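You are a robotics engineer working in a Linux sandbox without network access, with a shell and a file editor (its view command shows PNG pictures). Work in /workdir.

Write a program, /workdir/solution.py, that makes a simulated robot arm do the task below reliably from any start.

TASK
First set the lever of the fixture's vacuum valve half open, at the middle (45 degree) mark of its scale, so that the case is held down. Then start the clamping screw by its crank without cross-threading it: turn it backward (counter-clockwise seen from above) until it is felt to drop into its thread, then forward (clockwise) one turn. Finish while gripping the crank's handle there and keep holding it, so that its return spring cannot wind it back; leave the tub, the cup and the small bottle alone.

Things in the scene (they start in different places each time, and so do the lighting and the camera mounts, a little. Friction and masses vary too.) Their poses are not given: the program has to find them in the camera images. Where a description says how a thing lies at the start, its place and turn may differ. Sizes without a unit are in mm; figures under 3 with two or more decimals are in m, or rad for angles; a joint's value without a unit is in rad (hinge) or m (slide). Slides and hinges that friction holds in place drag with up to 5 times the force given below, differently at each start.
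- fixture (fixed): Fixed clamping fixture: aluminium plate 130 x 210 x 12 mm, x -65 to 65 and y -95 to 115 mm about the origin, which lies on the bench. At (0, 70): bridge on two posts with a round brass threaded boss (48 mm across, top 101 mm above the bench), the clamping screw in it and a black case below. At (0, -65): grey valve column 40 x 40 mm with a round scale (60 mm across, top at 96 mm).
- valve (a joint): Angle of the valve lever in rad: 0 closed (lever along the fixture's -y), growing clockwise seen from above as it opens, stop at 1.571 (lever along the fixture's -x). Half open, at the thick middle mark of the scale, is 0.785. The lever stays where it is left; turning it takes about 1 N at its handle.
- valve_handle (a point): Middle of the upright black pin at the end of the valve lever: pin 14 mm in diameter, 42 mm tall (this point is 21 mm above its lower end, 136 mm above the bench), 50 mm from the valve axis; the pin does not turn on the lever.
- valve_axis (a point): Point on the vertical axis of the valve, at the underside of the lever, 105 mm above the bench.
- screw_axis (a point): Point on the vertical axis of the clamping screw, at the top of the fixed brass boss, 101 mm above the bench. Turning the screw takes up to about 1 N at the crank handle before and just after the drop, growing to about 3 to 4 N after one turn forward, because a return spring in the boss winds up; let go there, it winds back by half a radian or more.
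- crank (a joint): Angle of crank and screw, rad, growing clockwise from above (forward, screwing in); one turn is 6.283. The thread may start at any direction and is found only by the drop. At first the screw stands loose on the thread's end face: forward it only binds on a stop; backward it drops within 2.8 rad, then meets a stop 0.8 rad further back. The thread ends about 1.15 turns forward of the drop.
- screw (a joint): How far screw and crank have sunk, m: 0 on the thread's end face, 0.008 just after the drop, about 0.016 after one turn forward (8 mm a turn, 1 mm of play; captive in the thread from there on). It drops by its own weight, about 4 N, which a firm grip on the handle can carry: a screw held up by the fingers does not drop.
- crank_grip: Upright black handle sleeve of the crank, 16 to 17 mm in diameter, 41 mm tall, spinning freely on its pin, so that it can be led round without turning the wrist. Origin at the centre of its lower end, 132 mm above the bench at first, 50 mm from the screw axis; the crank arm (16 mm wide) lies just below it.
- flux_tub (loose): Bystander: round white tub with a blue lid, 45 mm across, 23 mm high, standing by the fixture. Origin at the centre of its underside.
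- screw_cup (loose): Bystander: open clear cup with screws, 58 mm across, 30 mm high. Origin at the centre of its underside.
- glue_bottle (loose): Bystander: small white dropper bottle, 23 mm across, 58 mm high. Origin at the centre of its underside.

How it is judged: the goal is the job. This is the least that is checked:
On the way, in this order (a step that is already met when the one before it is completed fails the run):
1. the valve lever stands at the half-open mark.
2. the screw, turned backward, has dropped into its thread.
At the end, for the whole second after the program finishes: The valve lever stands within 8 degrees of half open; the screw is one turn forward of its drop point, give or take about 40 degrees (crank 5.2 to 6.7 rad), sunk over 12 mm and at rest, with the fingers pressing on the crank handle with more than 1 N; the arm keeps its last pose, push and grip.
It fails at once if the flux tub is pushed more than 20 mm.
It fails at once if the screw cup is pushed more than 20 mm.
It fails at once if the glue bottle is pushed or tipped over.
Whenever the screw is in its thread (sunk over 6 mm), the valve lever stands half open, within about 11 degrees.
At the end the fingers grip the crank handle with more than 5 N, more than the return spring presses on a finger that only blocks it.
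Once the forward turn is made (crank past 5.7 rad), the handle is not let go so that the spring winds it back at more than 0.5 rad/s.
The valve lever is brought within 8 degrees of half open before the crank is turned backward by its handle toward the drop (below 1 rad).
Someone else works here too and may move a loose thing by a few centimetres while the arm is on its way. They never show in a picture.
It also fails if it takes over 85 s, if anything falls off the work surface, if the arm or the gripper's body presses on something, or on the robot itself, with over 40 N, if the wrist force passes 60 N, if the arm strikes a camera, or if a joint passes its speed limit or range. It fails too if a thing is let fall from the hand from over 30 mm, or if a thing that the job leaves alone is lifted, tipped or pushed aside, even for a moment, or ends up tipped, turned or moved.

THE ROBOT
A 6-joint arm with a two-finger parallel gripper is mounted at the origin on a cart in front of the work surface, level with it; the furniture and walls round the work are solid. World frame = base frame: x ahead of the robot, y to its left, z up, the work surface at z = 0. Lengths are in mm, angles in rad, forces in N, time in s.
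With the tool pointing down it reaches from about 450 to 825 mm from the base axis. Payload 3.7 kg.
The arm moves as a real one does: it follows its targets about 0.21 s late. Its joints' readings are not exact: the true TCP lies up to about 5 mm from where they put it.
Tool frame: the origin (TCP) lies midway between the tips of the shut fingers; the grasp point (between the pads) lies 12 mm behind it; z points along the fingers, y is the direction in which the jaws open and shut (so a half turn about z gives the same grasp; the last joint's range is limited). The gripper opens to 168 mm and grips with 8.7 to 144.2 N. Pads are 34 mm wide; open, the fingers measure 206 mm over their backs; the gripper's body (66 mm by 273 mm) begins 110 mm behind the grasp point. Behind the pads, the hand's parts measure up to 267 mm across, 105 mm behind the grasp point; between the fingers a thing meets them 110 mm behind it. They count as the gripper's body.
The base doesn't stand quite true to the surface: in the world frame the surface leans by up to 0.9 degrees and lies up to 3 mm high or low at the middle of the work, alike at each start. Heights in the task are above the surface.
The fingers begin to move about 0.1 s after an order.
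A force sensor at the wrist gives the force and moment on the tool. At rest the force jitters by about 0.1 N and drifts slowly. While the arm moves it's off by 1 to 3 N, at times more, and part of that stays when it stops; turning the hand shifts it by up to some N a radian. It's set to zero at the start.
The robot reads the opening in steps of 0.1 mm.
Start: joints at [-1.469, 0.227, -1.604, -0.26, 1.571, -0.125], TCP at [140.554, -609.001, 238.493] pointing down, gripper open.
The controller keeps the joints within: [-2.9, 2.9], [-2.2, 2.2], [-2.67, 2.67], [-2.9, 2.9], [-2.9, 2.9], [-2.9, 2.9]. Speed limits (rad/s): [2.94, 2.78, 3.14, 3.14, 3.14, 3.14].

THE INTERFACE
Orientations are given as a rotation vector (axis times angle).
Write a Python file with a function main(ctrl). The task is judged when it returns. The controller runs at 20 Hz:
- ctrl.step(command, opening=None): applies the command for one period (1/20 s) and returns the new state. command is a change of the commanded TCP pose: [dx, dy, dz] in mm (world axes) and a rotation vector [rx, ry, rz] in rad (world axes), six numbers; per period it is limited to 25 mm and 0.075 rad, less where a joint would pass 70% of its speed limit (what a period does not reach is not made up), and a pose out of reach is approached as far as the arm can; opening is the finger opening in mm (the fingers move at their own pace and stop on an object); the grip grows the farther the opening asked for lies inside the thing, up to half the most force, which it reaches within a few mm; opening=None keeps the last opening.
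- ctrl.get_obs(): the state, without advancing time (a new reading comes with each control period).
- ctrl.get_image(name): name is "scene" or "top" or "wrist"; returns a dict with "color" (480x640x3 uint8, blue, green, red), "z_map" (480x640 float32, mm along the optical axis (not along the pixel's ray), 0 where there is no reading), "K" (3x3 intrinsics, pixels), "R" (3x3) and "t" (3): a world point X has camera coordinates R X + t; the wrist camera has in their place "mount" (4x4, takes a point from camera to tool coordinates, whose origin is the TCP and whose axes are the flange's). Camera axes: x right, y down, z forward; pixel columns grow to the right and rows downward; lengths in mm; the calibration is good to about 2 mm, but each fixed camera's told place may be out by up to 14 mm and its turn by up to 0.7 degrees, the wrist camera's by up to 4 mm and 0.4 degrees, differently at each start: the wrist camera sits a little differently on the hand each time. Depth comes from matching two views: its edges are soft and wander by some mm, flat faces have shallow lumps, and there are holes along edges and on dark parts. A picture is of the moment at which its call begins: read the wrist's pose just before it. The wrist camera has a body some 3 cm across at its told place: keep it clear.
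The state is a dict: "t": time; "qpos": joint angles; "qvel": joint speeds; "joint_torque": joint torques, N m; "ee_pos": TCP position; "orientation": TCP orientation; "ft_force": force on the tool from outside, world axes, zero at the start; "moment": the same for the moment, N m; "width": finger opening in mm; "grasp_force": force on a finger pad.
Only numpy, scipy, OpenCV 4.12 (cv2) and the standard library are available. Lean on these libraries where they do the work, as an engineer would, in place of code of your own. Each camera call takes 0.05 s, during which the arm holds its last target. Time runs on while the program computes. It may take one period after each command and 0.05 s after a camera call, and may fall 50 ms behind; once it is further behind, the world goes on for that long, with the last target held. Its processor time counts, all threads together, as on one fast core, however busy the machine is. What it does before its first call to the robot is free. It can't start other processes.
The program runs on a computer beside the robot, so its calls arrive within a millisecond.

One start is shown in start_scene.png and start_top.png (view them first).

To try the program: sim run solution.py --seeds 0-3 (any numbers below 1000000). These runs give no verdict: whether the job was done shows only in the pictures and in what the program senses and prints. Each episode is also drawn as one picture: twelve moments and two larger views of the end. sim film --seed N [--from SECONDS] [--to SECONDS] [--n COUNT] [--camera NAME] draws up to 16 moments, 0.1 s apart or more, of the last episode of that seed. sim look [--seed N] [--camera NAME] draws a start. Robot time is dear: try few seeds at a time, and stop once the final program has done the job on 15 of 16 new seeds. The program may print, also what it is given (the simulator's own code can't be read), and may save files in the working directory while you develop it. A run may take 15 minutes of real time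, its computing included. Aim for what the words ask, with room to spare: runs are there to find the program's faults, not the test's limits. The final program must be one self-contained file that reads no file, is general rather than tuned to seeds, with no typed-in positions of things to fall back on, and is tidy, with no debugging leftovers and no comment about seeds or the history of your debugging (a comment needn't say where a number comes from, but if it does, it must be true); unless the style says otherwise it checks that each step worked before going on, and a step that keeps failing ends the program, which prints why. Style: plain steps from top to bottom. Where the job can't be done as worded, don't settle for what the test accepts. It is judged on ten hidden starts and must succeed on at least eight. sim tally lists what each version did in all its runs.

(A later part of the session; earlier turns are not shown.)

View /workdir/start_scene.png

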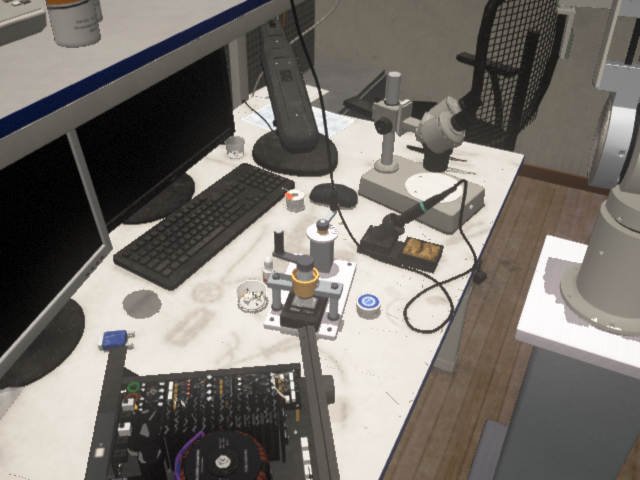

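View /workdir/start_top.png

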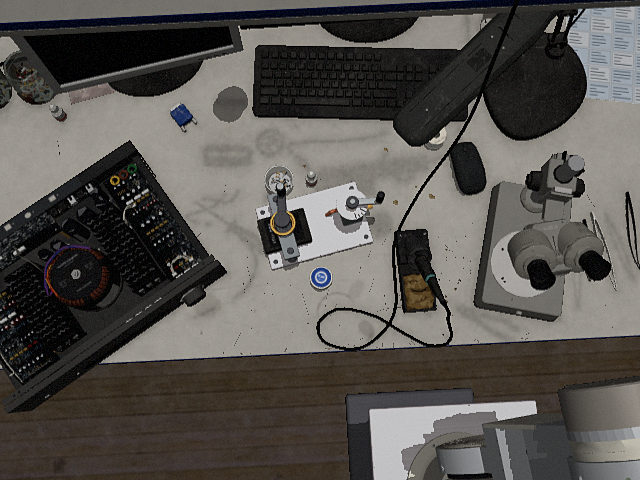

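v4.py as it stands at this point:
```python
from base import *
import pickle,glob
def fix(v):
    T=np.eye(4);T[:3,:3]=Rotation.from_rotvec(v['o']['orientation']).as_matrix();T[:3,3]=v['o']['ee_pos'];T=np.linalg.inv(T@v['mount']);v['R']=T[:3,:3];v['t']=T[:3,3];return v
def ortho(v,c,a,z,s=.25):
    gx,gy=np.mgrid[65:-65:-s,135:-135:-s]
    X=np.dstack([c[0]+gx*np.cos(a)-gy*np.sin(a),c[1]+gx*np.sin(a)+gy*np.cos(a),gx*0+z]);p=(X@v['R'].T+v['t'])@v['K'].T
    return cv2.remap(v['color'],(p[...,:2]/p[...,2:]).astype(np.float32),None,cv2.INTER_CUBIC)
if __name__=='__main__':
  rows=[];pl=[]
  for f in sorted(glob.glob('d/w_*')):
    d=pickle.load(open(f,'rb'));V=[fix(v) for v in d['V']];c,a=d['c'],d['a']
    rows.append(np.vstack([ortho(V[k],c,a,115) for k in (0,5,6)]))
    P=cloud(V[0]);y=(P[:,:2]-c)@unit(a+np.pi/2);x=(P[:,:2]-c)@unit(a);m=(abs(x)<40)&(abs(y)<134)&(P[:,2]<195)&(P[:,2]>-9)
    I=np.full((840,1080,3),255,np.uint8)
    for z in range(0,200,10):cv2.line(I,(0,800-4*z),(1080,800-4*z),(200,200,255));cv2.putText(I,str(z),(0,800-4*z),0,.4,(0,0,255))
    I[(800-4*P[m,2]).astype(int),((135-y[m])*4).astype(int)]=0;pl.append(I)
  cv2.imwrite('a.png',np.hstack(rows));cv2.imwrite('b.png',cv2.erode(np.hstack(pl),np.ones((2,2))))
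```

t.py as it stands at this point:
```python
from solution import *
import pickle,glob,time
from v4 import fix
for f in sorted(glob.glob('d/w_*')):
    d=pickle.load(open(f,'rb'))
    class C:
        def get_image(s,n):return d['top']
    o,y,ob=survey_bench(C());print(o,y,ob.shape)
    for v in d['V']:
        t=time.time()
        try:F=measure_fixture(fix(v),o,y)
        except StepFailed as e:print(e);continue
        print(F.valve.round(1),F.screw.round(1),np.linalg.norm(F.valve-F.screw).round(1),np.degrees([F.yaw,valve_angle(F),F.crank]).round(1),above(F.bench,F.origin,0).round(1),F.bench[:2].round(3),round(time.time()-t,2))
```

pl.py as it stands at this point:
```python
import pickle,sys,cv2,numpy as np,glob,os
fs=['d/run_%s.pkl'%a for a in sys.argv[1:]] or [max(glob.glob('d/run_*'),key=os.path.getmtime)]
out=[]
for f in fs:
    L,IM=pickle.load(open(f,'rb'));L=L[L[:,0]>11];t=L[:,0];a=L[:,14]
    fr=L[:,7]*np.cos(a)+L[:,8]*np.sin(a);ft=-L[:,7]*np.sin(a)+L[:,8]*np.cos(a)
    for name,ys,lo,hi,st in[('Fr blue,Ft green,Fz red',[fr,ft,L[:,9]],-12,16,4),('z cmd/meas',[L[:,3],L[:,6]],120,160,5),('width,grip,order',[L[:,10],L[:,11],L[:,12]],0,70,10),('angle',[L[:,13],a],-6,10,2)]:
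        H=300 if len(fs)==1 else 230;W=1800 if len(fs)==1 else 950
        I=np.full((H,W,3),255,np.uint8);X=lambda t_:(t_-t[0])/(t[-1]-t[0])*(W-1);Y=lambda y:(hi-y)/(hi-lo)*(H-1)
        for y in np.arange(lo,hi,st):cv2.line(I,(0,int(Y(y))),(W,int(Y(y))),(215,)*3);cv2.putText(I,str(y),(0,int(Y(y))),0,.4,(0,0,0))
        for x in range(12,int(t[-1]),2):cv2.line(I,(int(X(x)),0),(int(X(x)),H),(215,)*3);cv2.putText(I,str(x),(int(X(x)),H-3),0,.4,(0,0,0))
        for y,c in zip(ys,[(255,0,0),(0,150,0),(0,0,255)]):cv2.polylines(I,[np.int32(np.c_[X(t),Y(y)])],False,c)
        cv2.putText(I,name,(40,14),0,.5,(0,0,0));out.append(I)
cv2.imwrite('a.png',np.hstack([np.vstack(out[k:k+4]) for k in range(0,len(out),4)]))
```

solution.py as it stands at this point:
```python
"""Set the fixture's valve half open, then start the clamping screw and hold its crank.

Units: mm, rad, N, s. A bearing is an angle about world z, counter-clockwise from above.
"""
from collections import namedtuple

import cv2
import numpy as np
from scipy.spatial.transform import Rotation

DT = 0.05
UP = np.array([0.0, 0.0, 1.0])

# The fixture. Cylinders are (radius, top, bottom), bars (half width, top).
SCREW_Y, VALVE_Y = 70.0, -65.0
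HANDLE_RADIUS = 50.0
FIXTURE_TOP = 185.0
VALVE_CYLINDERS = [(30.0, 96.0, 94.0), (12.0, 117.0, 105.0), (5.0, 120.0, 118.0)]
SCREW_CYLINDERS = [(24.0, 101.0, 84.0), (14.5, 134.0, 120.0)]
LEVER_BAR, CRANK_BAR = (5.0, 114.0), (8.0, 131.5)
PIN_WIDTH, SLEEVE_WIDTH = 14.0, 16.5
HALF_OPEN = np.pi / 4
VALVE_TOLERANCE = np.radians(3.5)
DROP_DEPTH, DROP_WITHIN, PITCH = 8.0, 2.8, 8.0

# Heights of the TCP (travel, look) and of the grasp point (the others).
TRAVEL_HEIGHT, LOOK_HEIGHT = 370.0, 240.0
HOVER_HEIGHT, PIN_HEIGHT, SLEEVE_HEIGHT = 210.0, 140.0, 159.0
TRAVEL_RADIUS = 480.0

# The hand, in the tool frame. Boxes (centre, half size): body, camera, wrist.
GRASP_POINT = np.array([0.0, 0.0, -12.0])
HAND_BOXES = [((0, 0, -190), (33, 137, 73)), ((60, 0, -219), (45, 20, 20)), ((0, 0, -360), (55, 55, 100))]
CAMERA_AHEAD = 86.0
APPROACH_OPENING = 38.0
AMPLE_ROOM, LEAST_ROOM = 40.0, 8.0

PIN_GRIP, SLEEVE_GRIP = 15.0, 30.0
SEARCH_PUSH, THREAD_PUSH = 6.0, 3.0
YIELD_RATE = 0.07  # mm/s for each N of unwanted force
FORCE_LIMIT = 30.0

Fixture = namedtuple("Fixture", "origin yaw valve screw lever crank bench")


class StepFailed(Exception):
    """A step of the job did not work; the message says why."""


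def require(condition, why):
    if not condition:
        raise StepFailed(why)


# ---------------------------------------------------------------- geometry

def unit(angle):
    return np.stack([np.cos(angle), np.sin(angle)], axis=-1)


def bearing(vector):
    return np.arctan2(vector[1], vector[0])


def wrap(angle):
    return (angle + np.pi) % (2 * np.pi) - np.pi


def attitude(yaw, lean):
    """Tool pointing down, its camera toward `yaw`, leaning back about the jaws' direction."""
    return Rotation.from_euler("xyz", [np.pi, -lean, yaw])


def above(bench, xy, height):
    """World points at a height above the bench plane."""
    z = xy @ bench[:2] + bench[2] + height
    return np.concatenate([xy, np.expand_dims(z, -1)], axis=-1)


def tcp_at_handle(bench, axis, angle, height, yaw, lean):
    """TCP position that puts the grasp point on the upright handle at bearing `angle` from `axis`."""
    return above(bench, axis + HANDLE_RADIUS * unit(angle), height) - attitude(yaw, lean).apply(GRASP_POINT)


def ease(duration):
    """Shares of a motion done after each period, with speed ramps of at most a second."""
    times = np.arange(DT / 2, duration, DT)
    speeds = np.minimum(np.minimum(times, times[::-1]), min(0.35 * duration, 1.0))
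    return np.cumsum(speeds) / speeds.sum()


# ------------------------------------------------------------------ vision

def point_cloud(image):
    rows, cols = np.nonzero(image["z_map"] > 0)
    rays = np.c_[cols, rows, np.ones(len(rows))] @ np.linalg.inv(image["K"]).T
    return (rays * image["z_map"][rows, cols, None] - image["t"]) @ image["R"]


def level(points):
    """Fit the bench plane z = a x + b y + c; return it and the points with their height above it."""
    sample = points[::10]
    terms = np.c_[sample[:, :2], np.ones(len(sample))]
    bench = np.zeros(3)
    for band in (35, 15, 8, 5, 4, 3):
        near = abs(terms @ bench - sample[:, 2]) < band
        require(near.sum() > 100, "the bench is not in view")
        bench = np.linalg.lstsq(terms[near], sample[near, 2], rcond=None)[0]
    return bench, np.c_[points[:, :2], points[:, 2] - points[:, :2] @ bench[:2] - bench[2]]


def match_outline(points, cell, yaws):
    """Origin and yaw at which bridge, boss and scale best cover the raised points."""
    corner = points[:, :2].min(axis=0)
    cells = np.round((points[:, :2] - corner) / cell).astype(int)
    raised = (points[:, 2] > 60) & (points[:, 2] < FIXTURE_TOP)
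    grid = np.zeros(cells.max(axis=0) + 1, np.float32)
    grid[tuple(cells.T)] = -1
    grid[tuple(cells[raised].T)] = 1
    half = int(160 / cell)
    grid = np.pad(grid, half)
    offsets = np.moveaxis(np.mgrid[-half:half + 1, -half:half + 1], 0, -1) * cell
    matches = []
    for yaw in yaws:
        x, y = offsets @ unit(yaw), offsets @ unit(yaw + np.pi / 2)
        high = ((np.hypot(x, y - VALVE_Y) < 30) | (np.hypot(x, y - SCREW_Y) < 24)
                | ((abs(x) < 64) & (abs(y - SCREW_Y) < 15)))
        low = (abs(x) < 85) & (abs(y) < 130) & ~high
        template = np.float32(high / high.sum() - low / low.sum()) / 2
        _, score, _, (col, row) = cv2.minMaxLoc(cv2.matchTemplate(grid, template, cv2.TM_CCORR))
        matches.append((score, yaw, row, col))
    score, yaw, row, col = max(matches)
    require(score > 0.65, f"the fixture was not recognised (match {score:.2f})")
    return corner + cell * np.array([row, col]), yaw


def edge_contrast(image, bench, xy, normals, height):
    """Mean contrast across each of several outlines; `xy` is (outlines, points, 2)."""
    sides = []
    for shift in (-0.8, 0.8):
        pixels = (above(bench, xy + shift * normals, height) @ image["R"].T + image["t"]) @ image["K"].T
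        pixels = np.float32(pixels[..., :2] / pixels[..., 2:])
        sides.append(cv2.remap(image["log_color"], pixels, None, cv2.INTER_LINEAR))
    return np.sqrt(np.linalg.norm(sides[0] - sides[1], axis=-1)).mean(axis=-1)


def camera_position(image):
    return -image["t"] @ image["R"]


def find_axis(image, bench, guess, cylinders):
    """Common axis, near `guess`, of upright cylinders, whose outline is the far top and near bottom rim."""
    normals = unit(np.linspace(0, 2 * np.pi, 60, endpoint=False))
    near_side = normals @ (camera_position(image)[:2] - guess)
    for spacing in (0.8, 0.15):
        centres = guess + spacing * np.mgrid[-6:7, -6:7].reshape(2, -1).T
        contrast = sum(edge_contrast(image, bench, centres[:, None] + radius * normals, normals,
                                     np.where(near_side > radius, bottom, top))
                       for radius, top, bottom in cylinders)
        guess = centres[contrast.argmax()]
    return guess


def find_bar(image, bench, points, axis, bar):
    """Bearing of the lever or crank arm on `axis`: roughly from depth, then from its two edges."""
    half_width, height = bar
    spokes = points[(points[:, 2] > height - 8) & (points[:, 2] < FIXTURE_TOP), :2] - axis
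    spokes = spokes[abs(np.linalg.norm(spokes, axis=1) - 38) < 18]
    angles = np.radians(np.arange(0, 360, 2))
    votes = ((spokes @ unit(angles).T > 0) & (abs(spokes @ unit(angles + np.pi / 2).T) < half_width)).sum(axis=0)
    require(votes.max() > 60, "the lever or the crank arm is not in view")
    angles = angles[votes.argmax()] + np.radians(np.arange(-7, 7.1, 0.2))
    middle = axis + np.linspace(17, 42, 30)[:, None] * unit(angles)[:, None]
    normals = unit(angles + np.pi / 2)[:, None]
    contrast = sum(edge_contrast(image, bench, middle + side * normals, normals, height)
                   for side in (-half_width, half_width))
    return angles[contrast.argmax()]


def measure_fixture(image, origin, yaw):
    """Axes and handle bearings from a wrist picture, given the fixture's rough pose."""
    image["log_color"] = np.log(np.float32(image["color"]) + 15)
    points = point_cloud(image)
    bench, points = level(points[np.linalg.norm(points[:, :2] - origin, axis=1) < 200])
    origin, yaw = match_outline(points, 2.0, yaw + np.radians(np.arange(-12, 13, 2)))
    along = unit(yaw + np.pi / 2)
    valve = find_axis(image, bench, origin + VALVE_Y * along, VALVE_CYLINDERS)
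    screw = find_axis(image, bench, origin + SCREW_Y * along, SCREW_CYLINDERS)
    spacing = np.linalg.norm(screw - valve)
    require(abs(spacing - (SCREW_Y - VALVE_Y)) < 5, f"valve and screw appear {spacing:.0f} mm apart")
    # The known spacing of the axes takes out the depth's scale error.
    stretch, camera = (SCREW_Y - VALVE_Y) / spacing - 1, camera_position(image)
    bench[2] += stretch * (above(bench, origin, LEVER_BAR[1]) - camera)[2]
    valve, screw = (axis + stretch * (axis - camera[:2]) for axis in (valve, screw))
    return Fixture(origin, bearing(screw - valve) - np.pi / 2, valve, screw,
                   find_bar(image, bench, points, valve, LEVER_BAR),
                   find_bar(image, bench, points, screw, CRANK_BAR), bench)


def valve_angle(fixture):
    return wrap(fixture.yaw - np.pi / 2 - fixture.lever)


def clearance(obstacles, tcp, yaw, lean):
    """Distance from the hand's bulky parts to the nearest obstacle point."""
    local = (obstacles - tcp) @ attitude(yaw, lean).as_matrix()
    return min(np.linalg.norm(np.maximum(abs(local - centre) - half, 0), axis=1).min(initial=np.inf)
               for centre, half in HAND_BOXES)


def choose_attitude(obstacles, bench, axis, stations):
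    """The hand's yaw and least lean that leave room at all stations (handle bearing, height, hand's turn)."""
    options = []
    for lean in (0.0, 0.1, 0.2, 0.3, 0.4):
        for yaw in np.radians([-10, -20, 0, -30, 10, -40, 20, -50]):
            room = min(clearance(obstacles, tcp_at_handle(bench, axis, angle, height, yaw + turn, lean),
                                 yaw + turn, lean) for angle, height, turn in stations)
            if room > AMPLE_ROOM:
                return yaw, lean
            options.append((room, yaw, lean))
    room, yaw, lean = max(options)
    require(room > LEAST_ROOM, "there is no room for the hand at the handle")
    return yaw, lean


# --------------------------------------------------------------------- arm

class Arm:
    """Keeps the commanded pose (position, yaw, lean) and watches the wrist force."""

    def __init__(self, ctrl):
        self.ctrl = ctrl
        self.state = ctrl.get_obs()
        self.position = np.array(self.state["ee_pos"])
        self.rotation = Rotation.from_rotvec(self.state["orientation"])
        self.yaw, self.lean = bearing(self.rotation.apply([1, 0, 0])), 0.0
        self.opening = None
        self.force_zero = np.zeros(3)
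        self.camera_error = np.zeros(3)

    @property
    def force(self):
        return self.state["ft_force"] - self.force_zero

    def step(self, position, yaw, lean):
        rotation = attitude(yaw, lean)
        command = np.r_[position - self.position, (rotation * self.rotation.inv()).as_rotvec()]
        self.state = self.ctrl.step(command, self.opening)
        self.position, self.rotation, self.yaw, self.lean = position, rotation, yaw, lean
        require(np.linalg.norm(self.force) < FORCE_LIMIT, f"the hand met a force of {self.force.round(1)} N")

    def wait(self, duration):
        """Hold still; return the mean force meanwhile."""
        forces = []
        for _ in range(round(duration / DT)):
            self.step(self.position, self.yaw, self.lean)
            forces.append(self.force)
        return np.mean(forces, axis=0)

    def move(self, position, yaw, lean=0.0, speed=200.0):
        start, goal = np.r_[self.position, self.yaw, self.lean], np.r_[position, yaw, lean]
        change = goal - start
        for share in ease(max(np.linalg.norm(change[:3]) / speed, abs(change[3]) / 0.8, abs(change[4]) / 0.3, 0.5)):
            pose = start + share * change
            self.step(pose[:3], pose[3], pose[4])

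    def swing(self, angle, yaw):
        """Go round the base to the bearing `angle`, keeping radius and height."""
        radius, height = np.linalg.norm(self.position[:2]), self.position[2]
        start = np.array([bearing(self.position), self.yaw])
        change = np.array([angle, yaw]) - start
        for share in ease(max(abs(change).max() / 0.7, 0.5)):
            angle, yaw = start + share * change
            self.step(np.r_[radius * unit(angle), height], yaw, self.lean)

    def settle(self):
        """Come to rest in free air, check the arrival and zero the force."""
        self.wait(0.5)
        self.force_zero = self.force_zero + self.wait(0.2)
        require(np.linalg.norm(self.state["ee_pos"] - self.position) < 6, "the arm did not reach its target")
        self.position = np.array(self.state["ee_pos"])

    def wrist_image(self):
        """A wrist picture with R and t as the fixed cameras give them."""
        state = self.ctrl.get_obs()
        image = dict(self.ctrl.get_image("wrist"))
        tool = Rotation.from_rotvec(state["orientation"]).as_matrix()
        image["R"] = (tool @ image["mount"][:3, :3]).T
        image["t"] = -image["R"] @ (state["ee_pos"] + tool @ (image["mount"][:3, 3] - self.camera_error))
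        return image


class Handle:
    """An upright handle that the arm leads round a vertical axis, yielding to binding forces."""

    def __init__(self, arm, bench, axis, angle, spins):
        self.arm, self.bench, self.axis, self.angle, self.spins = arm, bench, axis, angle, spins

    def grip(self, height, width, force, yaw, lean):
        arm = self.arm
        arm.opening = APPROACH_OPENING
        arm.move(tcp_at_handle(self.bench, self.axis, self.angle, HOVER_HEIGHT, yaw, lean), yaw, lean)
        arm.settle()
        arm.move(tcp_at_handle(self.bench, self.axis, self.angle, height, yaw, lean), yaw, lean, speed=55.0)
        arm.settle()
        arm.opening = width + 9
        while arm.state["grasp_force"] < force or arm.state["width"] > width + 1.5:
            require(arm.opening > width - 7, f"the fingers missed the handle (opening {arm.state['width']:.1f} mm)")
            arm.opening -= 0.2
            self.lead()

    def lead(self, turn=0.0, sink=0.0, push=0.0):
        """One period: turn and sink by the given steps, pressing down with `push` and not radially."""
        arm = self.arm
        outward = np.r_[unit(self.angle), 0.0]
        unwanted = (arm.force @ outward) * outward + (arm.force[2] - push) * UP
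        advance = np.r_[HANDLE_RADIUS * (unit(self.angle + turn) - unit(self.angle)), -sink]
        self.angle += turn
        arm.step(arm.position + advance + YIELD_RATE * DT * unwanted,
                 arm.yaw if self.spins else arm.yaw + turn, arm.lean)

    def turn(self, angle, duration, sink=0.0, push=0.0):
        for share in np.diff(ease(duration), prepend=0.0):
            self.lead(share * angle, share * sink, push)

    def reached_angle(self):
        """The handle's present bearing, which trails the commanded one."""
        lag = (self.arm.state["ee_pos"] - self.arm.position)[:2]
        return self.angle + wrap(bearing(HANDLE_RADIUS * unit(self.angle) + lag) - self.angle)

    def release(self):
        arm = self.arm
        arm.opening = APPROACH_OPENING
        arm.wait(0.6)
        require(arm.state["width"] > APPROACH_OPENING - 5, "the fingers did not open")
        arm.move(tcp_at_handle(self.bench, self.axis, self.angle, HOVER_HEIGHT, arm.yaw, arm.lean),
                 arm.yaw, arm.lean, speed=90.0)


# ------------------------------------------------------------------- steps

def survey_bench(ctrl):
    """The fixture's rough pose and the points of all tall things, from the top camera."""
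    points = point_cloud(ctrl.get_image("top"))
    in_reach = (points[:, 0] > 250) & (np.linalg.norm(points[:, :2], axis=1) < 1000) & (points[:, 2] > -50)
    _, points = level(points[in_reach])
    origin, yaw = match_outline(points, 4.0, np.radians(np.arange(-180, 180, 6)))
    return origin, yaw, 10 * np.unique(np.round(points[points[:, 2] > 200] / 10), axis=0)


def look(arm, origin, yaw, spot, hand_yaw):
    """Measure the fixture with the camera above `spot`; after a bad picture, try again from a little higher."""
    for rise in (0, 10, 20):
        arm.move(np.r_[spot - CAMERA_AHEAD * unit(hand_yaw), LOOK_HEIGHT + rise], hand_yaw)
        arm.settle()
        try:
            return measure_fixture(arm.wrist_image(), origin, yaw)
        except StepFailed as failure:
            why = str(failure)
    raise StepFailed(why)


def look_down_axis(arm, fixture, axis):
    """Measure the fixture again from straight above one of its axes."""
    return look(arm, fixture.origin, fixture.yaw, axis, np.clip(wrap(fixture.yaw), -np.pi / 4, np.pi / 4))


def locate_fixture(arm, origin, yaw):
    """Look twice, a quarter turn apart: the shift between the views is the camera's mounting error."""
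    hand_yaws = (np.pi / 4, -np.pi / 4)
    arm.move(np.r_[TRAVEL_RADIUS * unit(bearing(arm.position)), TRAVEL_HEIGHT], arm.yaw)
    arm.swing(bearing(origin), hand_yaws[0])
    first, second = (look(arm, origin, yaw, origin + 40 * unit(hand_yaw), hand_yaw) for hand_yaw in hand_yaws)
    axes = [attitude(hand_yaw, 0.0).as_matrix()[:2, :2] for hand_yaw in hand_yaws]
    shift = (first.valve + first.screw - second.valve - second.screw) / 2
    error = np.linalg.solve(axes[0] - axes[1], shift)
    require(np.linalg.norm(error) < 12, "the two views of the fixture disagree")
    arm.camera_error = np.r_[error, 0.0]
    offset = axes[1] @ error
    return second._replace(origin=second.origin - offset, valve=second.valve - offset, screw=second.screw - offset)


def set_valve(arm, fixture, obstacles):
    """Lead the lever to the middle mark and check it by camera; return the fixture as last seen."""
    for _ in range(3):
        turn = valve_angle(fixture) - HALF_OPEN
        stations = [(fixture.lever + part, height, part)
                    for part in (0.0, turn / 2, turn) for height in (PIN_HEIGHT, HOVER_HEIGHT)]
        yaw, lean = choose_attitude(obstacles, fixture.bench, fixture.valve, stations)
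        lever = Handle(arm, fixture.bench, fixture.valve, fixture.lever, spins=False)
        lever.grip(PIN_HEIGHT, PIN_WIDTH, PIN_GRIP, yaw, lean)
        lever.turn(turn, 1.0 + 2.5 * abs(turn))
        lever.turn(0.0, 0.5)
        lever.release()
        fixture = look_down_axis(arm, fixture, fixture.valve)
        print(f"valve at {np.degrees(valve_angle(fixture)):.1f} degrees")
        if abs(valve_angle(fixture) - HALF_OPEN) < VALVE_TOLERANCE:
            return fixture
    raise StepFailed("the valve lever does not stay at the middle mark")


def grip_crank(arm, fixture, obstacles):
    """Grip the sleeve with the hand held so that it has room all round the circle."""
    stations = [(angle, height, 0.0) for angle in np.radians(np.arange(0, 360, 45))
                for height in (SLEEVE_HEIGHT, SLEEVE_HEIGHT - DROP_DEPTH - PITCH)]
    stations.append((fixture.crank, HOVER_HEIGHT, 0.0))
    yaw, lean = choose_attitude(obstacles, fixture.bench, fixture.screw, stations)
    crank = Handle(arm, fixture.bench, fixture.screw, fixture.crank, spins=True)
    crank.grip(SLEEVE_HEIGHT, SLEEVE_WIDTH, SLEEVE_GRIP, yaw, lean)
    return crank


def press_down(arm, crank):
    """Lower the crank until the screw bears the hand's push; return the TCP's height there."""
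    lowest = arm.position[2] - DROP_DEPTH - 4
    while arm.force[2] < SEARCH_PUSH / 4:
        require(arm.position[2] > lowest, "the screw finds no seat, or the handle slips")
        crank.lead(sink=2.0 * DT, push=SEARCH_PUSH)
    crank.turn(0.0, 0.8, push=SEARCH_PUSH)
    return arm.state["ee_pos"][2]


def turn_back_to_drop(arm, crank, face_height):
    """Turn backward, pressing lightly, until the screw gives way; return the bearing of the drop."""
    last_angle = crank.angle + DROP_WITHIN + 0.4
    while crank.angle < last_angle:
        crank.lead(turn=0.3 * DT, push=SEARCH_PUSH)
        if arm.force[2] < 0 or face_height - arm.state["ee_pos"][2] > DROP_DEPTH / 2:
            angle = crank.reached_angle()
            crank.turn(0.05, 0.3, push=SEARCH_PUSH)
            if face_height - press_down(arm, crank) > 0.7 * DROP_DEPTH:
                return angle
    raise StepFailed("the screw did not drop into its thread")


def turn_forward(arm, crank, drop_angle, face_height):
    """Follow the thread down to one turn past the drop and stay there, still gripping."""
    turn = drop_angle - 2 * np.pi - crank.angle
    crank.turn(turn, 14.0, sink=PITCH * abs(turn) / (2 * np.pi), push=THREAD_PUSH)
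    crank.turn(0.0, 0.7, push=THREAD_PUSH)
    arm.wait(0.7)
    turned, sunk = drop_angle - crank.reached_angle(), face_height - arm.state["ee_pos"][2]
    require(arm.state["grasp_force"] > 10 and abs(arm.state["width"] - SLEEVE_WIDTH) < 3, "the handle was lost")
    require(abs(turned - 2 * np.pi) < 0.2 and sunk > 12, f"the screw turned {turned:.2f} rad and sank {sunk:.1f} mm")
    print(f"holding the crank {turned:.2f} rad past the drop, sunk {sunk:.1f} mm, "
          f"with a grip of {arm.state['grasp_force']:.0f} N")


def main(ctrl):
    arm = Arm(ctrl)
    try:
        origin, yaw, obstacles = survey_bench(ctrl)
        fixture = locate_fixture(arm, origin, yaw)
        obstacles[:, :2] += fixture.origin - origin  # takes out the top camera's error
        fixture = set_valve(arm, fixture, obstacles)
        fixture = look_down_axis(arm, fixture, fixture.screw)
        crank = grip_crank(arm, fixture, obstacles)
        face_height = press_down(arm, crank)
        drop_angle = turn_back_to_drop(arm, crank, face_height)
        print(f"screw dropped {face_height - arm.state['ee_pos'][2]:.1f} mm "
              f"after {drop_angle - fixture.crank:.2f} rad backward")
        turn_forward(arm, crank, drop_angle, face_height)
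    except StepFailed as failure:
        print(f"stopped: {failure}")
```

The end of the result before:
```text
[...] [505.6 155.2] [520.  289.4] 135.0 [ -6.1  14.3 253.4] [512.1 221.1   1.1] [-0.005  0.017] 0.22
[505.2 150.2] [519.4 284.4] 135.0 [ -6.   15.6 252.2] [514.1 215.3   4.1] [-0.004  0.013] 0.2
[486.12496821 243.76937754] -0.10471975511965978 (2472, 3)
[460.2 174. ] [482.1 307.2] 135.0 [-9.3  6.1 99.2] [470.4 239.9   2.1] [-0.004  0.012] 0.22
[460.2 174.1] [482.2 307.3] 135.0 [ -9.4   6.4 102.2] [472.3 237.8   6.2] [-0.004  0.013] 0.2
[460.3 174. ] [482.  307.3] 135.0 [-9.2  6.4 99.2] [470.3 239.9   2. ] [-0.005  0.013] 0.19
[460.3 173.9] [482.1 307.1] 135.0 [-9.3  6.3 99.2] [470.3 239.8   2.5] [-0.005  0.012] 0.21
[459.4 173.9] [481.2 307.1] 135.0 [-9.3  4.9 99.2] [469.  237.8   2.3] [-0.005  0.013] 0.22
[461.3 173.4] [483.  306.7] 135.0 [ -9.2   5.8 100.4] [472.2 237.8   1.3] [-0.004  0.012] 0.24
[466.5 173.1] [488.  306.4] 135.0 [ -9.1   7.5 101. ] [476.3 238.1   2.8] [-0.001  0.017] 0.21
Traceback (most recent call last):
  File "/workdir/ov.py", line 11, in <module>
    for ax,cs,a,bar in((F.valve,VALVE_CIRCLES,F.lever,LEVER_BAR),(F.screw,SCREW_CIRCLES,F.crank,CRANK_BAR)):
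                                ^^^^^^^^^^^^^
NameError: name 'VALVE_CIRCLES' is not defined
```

```bash
cd /workdir; cat > t3.py <<'E'
import solution as S
from solution import *
import pickle,glob
from v4 import fix
G=[]
for f in sorted(glob.glob('d/w_*')):
    d=pickle.load(open(f,'rb'));G.append([(fix(v),d['c'],d['a']) for v in d['V'][:2]+d['V'][4:]])
for f in sorted(glob.glob('d/run_*')):G.append([(i,i['o'],i['y']) for i in pickle.load(open(f,'rb'))[1] if 'o' in i])
def mk(wt,wb,chroma=0):
  def find_axis(image,bench,guess,cyl):
    n=unit(np.linspace(0,2*np.pi,60,endpoint=False));ns=n@(camera_position(image)[:2]-guess)
    lc=image['log_color'];ch=dict(image,log_color=2*(lc-lc.mean(2,keepdims=True)))
    for sp in(.8,.15):
        c=guess+sp*np.mgrid[-6:7,-6:7].reshape(2,-1).T;k=0
        for r,t,b in cyl:
            for m,h,w in((ns<=r,t,1),(ns>r,t,wt),(ns>r,b,wb)):
                if m.any() and w:k=k+w*m.sum()*edge_contrast(ch if chroma and r==24 else image,bench,c[:,None]+r*n[m],n[m],h)
        guess=c[k.argmax()]
    return guess
  return find_axis
for a in[(1,0),(0,0),(.5,0),(.5,.5),(1,.5),(.3,0),(.5,0,1),(0,0,1)]:
    S.find_axis=mk(*a);Z=[];sd=[]
    for g in G:
        F=[measure_fixture(*v) for v in g];r=np.array([[above(f.bench,np.array([520,240.]),0)[2],*np.degrees([f.yaw,f.crank])] for f in F]);Z.append(r[:,0].round().astype(int).tolist());sd.append(np.ptp(r,axis=0))
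    print(a,np.mean(sd,0).round(2),np.max(sd,0).round(2),Z)
E
python3 t3.py
```

```text
(1, 0) [3.05 0.23 1.43] [6.09 0.59 2.4 ] [[4, 3, 3, 1, 4], [0, 1, 2, 1, 1], [4, 3, -2], [1, 3, 3], [3, -3, 2], [5, 4, 3], [3, 4, 3]]
(0, 0) [5.27 0.5  2.29] [11.85  1.08  5.4 ] [[5, 4, 3, 1, 4], [0, 3, 1, -2, 1], [4, 2, 13], [3, 4, 5], [3, 14, 2], [4, 6, 4], [4, 3, 2]]
(0.5, 0) [4.58 0.35 2.11] [11.5   0.99  6.  ] [[4, 3, 3, 1, 4], [0, 2, 1, 1, 1], [4, 3, 14], [1, 3, 4], [3, 14, 2], [5, 5, 4], [3, 3, 3]]
(0.5, 0.5) [1.97 0.16 1.43] [3.45 0.41 2.4 ] [[5, 3, 3, 1, 4], [1, 2, 2, 1, 2], [5, 3, 3], [2, 4, 5], [5, 5, 3], [6, 5, 4], [4, 4, 4]]
(1, 0.5) [1.66 0.17 1.29] [2.84 0.34 2.2 ] [[4, 3, 3, 2, 4], [1, 2, 2, 1, 1], [5, 3, 4], [2, 3, 4], [5, 4, 3], [6, 4, 4], [4, 4, 4]]
(0.3, 0) [4.97 0.37 2.26] [11.84  0.99  5.6 ] [[4, 2, 3, 1, 4], [0, 2, 1, 0, 1], [4, 2, 14], [1, 4, 4], [3, 14, 2], [4, 6, 3], [4, 3, 2]]
(0.5, 0, 1) [3.88 0.28 1.66] [6.53 0.55 2.4 ] [[5, 3, 3, 1, 5], [0, 2, 0, 0, 1], [4, 3, -2], [2, 4, 4], [3, -3, 3], [2, 6, 0], [3, 3, 2]]
(0, 0, 1) [4.22 0.35 2.06] [7.17 0.47 3.4 ] [[5, 5, 3, 1, 4], [1, 4, 0, -2, -1], [4, -1, -1], [3, 5, 5], [3, 5, 6], [2, 8, 0], [4, 1, 2]]
```

```bash
cd /workdir; python3 - <<'E'
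s=open('solution.py').read()
i=s.index("def find_axis");j=s.index("\n\ndef find_bar")
s=s[:i]+'''def find_axis(image, bench, guess, cylinders):
    """Common axis, near `guess`, of upright cylinders: from their top rims and the near half of the bottom ones."""
    normals = unit(np.linspace(0, 2 * np.pi, 60, endpoint=False))
    toward_camera = normals @ (camera_position(image)[:2] - guess)
    for spacing in (0.8, 0.15):
        centres = guess + spacing * np.mgrid[-6:7, -6:7].reshape(2, -1).T
        contrast = 0.0
        for radius, top, bottom in cylinders:
            rims = centres[:, None] + radius * normals
            contrast += edge_contrast(image, bench, rims, normals, top)
            contrast += edge_contrast(image, bench, rims, normals, bottom) * (toward_camera > radius) / 2
        guess = centres[contrast.sum(axis=1).argmax()]
    return guess
'''+s[j:]
for a,b in [("axis=-1)).mean(axis=-1)","axis=-1))"),("Mean contrast across each of several outlines;","Contrast across several outlines at each of their points;"),("angles[contrast.argmax()]","angles[contrast.sum(axis=1).argmax()]"),
("        advance = np.r_[HANDLE_RADIUS * (unit(self.angle + turn) - unit(self.angle)), -sink]\n","        chord = HANDLE_RADIUS * (unit(self.angle + turn) - unit(self.angle))\n        advance = np.r_[chord, chord @ self.bench[:2] - sink]\n"),
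('''yielding to binding forces."""''','''yielding to binding forces.

    The hand turns with the handle unless the handle `spins` freely.
    """'''),
('''force, yaw, lean):
        arm = self.arm''','''force, yaw, lean):
        """Come down over the handle and close slowly until the grip is at least `force`."""
        arm = self.arm''')]:
    assert s.count(a)==1,a
    s=s.replace(a,b)
open('solution.py','w').write(s)
E
python3 t.py | head -4; cat solution.py dbg_tail.py > dbg.py; sim run dbg.py --seeds 12-13; python3 pl.py $(ls -t d/run_* | head -2 | sed 's/d.run_//;s/.pkl//')
```

View /workdir/a.png

```text
[510.03424823 237.02521255] -0.10471975511965978 (2327, 3)
[505.2 155.6] [519.6 289.8] 135.0 [ -6.1  13.7 254. ] [512.2 221.1   3.6] [-0.005  0.018] 0.19
[505.1 155. ] [519.2 289.2] 135.0 [ -6.   15.  252.6] [512.3 221.1   2.9] [-0.005  0.017] 0.2
[505.2 155.6] [519.4 289.8] 135.0 [ -6.1  13.9 254.2] [512.7 221.1   3.6] [-0.005  0.017] 0.19
seed 12: ran (57.93 s, 0.48 s of it while the program computed)
  peaks (forces smoothed over 0.04 s; joint_speed as a share of its limit): {'wrist_N': 23.89, 'joint_speed': 0.5}
  printed:
     see [522.3 160.3] [604.3 267.5] 135.0 [-37.4  13.4  48.4]
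     see [522.9 158.3] [605.  265.5] 135.0 [-37.4  14.   47.2]
     grip t=14.5 yaw -0.17 lean 0.0 room 84 [-8.7 -6.7  9.6] 13.724 19.7
     see [521.8 158.3] [604.  265.3] 135.0 [-37.5  44.5  48. ]
    valve at 44.5 degrees
     see [520.  158.8] [602.1 265.9] 135.0 [-37.5  44.9  48.2]
     grip t=27.7 yaw -0.52 lean 0.3 room 58 [2.7 3.5 0.1] 16.060000000000002 33.8
    screw dropped 8.3 mm after 2.51 rad backward
    holding the crank 6.28 rad past the drop, sunk 16.3 mm, with a grip of 46 N
     id 566_219 maxF [19.7  6.7 14.8] q3 -2.23
seed 13: ran (58.98 s, 0.43 s of it while the program computed)
  peaks (forces smoothed over 0.04 s; joint_speed as a share of its limit): {'wrist_N': 12.63, 'joint_speed': 0.43}
  printed:
     see [599.5 212.2] [578.2 345.5] 135.0 [ 9.1  4.9 72.6]
     see [595.2 211. ] [573.2 344.2] 135.0 [ 9.4  5.  70.4]
     grip t=15.3 yaw -0.35 lean 0.4 room 41 [ 1.   0.1 -0. ] 13.724 20.2
     see [597.8 213.6] [576.  346.8] 135.0 [ 9.3 43.1 71.8]
    valve at 43.1 degrees
     see [596.1 213.7] [574.5 347. ] 135.0 [ 9.2 44.4 72.8]
     grip t=29.5 yaw -0.17 lean 0.2 room 72 [-0.4 -1.7 -0. ] 16.060000000000002 32.6
    screw dropped 8.2 mm after 2.20 rad backward
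    holding the crank 6.28 rad past the drop, sunk 16.3 mm, with a grip of 45 N
     id 602_286 maxF [8.8 5.7 9.5] q3 -2.16
seed 12 drawn, picture: /workdir/pics/film_13_12.png
seed 13 drawn, picture: /workdir/pics/film_13_13.png
2 run
```

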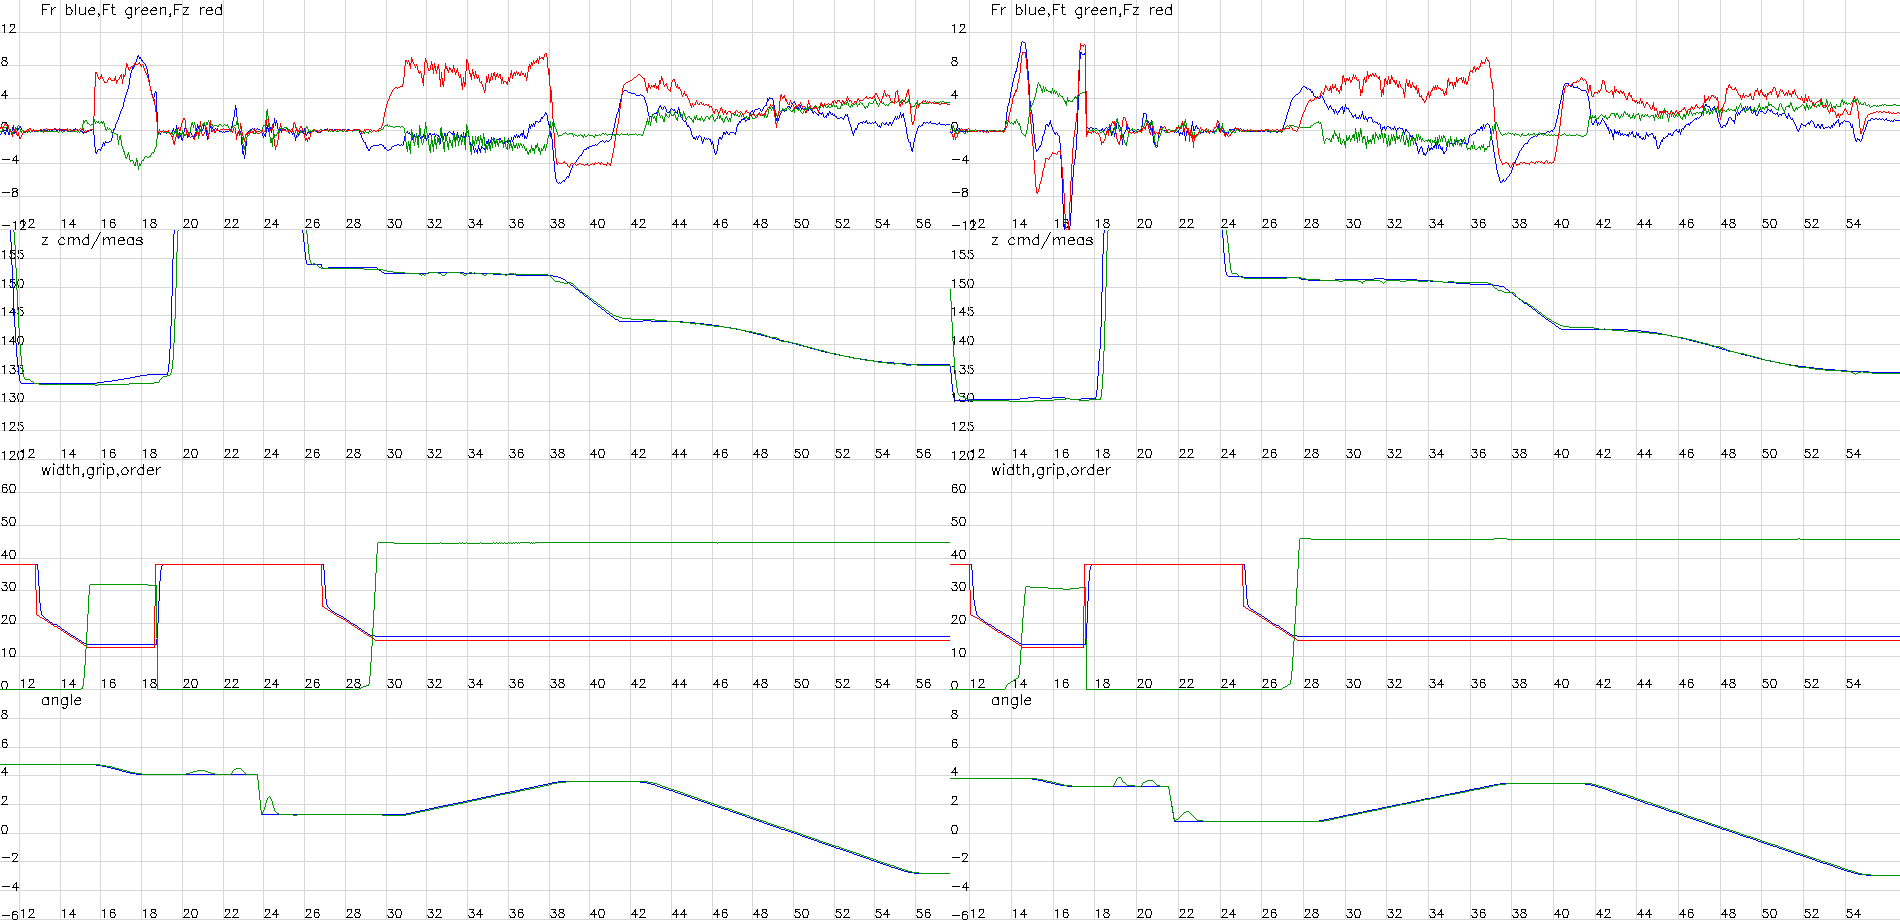

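```bash
cd /workdir; python3 -c "
import pickle,numpy as np
np.set_printoptions(suppress=True,linewidth=200)
L,IM=pickle.load(open('d/run_566_219.pkl','rb'));ax=np.array([522,158.5])
for i in np.nonzero((L[:,0]>13.6)&(L[:,0]<18))[0][::2]:
    l=L[i];print('%.2f rc %.2f rm %.2f zc %.2f zm %.2f'%(l[0],np.linalg.norm(l[1:3]-ax),np.linalg.norm(l[4:6]-ax),l[3],l[6]),l[7:10].round(1),((L[i,15:]-L[i-1,15:])*2e4).round())
"
```

```text
13.64 rc 50.14 rm 50.20 zc 130.31 zm 130.18 [ 0.1 -0.  -0. ] [ 0.  0.  0.  0. -0. -0.]
13.74 rc 50.15 rm 50.22 zc 130.31 zm 130.18 [-0.6 -2.   0.4] [-1. -0. -0. -0. -1.  0.]
13.84 rc 50.16 rm 50.33 zc 130.31 zm 130.15 [-1.6 -2.8  1.4] [-2. -0. -1.  0. -3. -0.]
13.94 rc 50.18 rm 50.44 zc 130.32 zm 130.12 [-2.8 -3.4  2.5] [-1. -0. -0.  0. -4. -0.]
14.04 rc 50.22 rm 50.57 zc 130.34 zm 130.09 [-3.8 -4.2  3.6] [-1. -0. -1.  0. -5.  0.]
14.14 rc 50.26 rm 50.69 zc 130.37 zm 130.06 [-4.3 -5.   4.3] [-1.  0. -1.  0. -5.  0.]
14.24 rc 50.31 rm 50.82 zc 130.40 zm 130.03 [-4.7 -5.6  4.8] [-1. -0. -1. -0. -4. -0.]
14.34 rc 50.36 rm 50.94 zc 130.44 zm 130.00 [-6.3 -6.2  6.2] [-1. -0. -1. -0. -4.  0.]
14.44 rc 50.42 rm 51.01 zc 130.48 zm 129.98 [-7.5 -6.6  7.8] [-1. -0. -0.  0. -0. -0.]
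14.54 rc 50.49 rm 51.02 zc 130.54 zm 129.98 [-8.7 -6.7  9.6] [-0. -0. -0.  0.  0.  0.]
14.69 rc 50.57 rm 51.05 zc 130.61 zm 130.00 [-7.4 -5.9  8.2] [-0. -2. -1. -0.  0. -2.]
14.79 rc 50.64 rm 51.06 zc 130.67 zm 130.03 [-4.4 -5.2  5.4] [ 0. -2. -1. -0.  0.  0.]
14.89 rc 50.68 rm 51.10 zc 130.71 zm 130.08 [-0.3 -3.7  1.3] [ 0. -3. -2. -0.  1. 46.]
14.99 rc 50.70 rm 51.09 zc 130.72 zm 130.10 [ 0.8 -3.5 -1. ] [ 0. -8. -7.  1. 12. 91.]
15.09 rc 50.72 rm 51.09 zc 130.73 zm 130.16 [ 3.1 -2.5 -4.5] [ 11. -12.  -8.   6.   7. 134.]
15.19 rc 50.71 rm 51.08 zc 130.71 zm 130.21 [ 5.  -2.5 -7.5] [ 19. -12. -10.   4.  -0. 179.]
15.29 rc 50.70 rm 51.06 zc 130.68 zm 130.22 [ 5.3 -3.5 -7.4] [ 20. -11. -11.   0.  -0. 222.]
15.39 rc 50.70 rm 51.04 zc 130.65 zm 130.23 [ 4.7 -3.5 -6.3] [ 22. -11. -11.  -0.  -0. 269.]
15.49 rc 50.69 rm 51.01 zc 130.64 zm 130.23 [ 3.4 -3.4 -5.3] [ 27. -12. -12.   0.   0. 316.]
15.59 rc 50.69 rm 50.98 zc 130.63 zm 130.23 [ 2.8 -4.  -4.5] [ 31. -13. -13.   0.  -0. 355.]
15.69 rc 50.70 rm 50.95 zc 130.64 zm 130.25 [ 1.8 -4.7 -3.4] [ 33. -12. -12.   0.  -0. 375.]
15.79 rc 50.71 rm 50.92 zc 130.64 zm 130.26 [ 1.8 -4.5 -3.5] [ 34. -10.  -9.   1.   0. 383.]
15.89 rc 50.72 rm 50.90 zc 130.65 zm 130.28 [ 1.5 -4.3 -3. ] [ 35.  -8.  -8.   1.  -0. 387.]
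15.99 rc 50.73 rm 50.88 zc 130.66 zm 130.30 [ 1.8 -4.1 -2.8] [ 35.  -6.  -6.   1.  -0. 389.]
16.09 rc 50.73 rm 50.86 zc 130.67 zm 130.32 [ 2.1 -4.  -2.7] [ 36.  -4.  -3.   1.   0. 390.]
16.19 rc 50.73 rm 50.83 zc 130.69 zm 130.34 [ 1.9 -4.2 -2.7] [ 36.  -2.  -1.   1.   0. 390.]
16.29 rc 50.73 rm 50.82 zc 130.69 zm 130.35 [ 2.  -4.2 -2.5] [ 36.  -0.   0.   0.  -0. 382.]
16.39 rc 50.72 rm 50.83 zc 130.70 zm 130.37 [ 5.4 -2.9 -3.5] [ 33.  -0.   0.  -0.   0. 355.]
16.49 rc 50.68 rm 50.88 zc 130.69 zm 130.40 [11.3 -1.4 -6.6] [ 30.   0.   0.  -1.   0. 316.]
16.59 rc 50.59 rm 50.91 zc 130.65 zm 130.47 [ 16.9  -0.2 -11.9] [ 25.   0.   3.   0.   0. 272.]
16.69 rc 50.46 rm 50.91 zc 130.57 zm 130.52 [ 19.7  -0.4 -14.7] [ 21.   3.   4.  -0.  -0. 226.]
16.79 rc 50.34 rm 50.86 zc 130.48 zm 130.48 [ 14.5  -1.4 -10. ] [ 17.   6.   6.   0.  -0. 179.]
16.89 rc 50.25 rm 50.82 zc 130.42 zm 130.43 [ 9.3 -2.2 -4.9] [ 13.   6.   5.   0.  -0. 132.]
16.99 rc 50.19 rm 50.78 zc 130.40 zm 130.40 [ 5.1 -3.1 -1.1] [ 8.  4.  3.  0. -0. 85.]
17.09 rc 50.16 rm 50.75 zc 130.39 zm 130.38 [ 2.3 -3.7  1.5] [ 4.  2.  2.  0.  0. 42.]
17.19 rc 50.16 rm 50.70 zc 130.41 zm 130.34 [-3.6 -4.8  5.8] [ 3.  4.  3.  0. -2. 18.]
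17.29 rc 50.20 rm 50.66 zc 130.46 zm 130.29 [-8.9 -5.9 10.6] [ 3.  2.  2.  0. -2.  8.]
17.39 rc 50.27 rm 50.66 zc 130.54 zm 130.29 [-8.6 -5.9 10.4] [ 1. -0.  0.  0. -0.  3.]
17.49 rc 50.30 rm 50.67 zc 130.57 zm 130.29 [-8.8 -5.9 10.5] [-0.  0.  0.  0.  0.  1.]
17.59 rc 50.30 rm 50.70 zc 130.57 zm 130.26 [-0.2  0.4 -0.7] [ 2.  1. -0. -0. 21. -0.]
17.69 rc 50.30 rm 50.70 zc 130.57 zm 130.29 [-0.3 -0.1 -0. ] [ 2. -0.  1. -0. -0. -0.]
17.79 rc 50.30 rm 50.57 zc 130.57 zm 130.39 [-0.4 -0.1 -0.2] [ 0.  2.  4.  2. -0. -0.]
17.89 rc 50.30 rm 50.51 zc 130.57 zm 130.39 [-0.3 -0.2 -0.1] [-0.  2.  2.  1. -0. -0.]
17.99 rc 50.30 rm 50.47 zc 130.57 zm 130.39 [-0.1 -0.1 -0. ] [-0.  1.  1.  1. -6.  0.]
```

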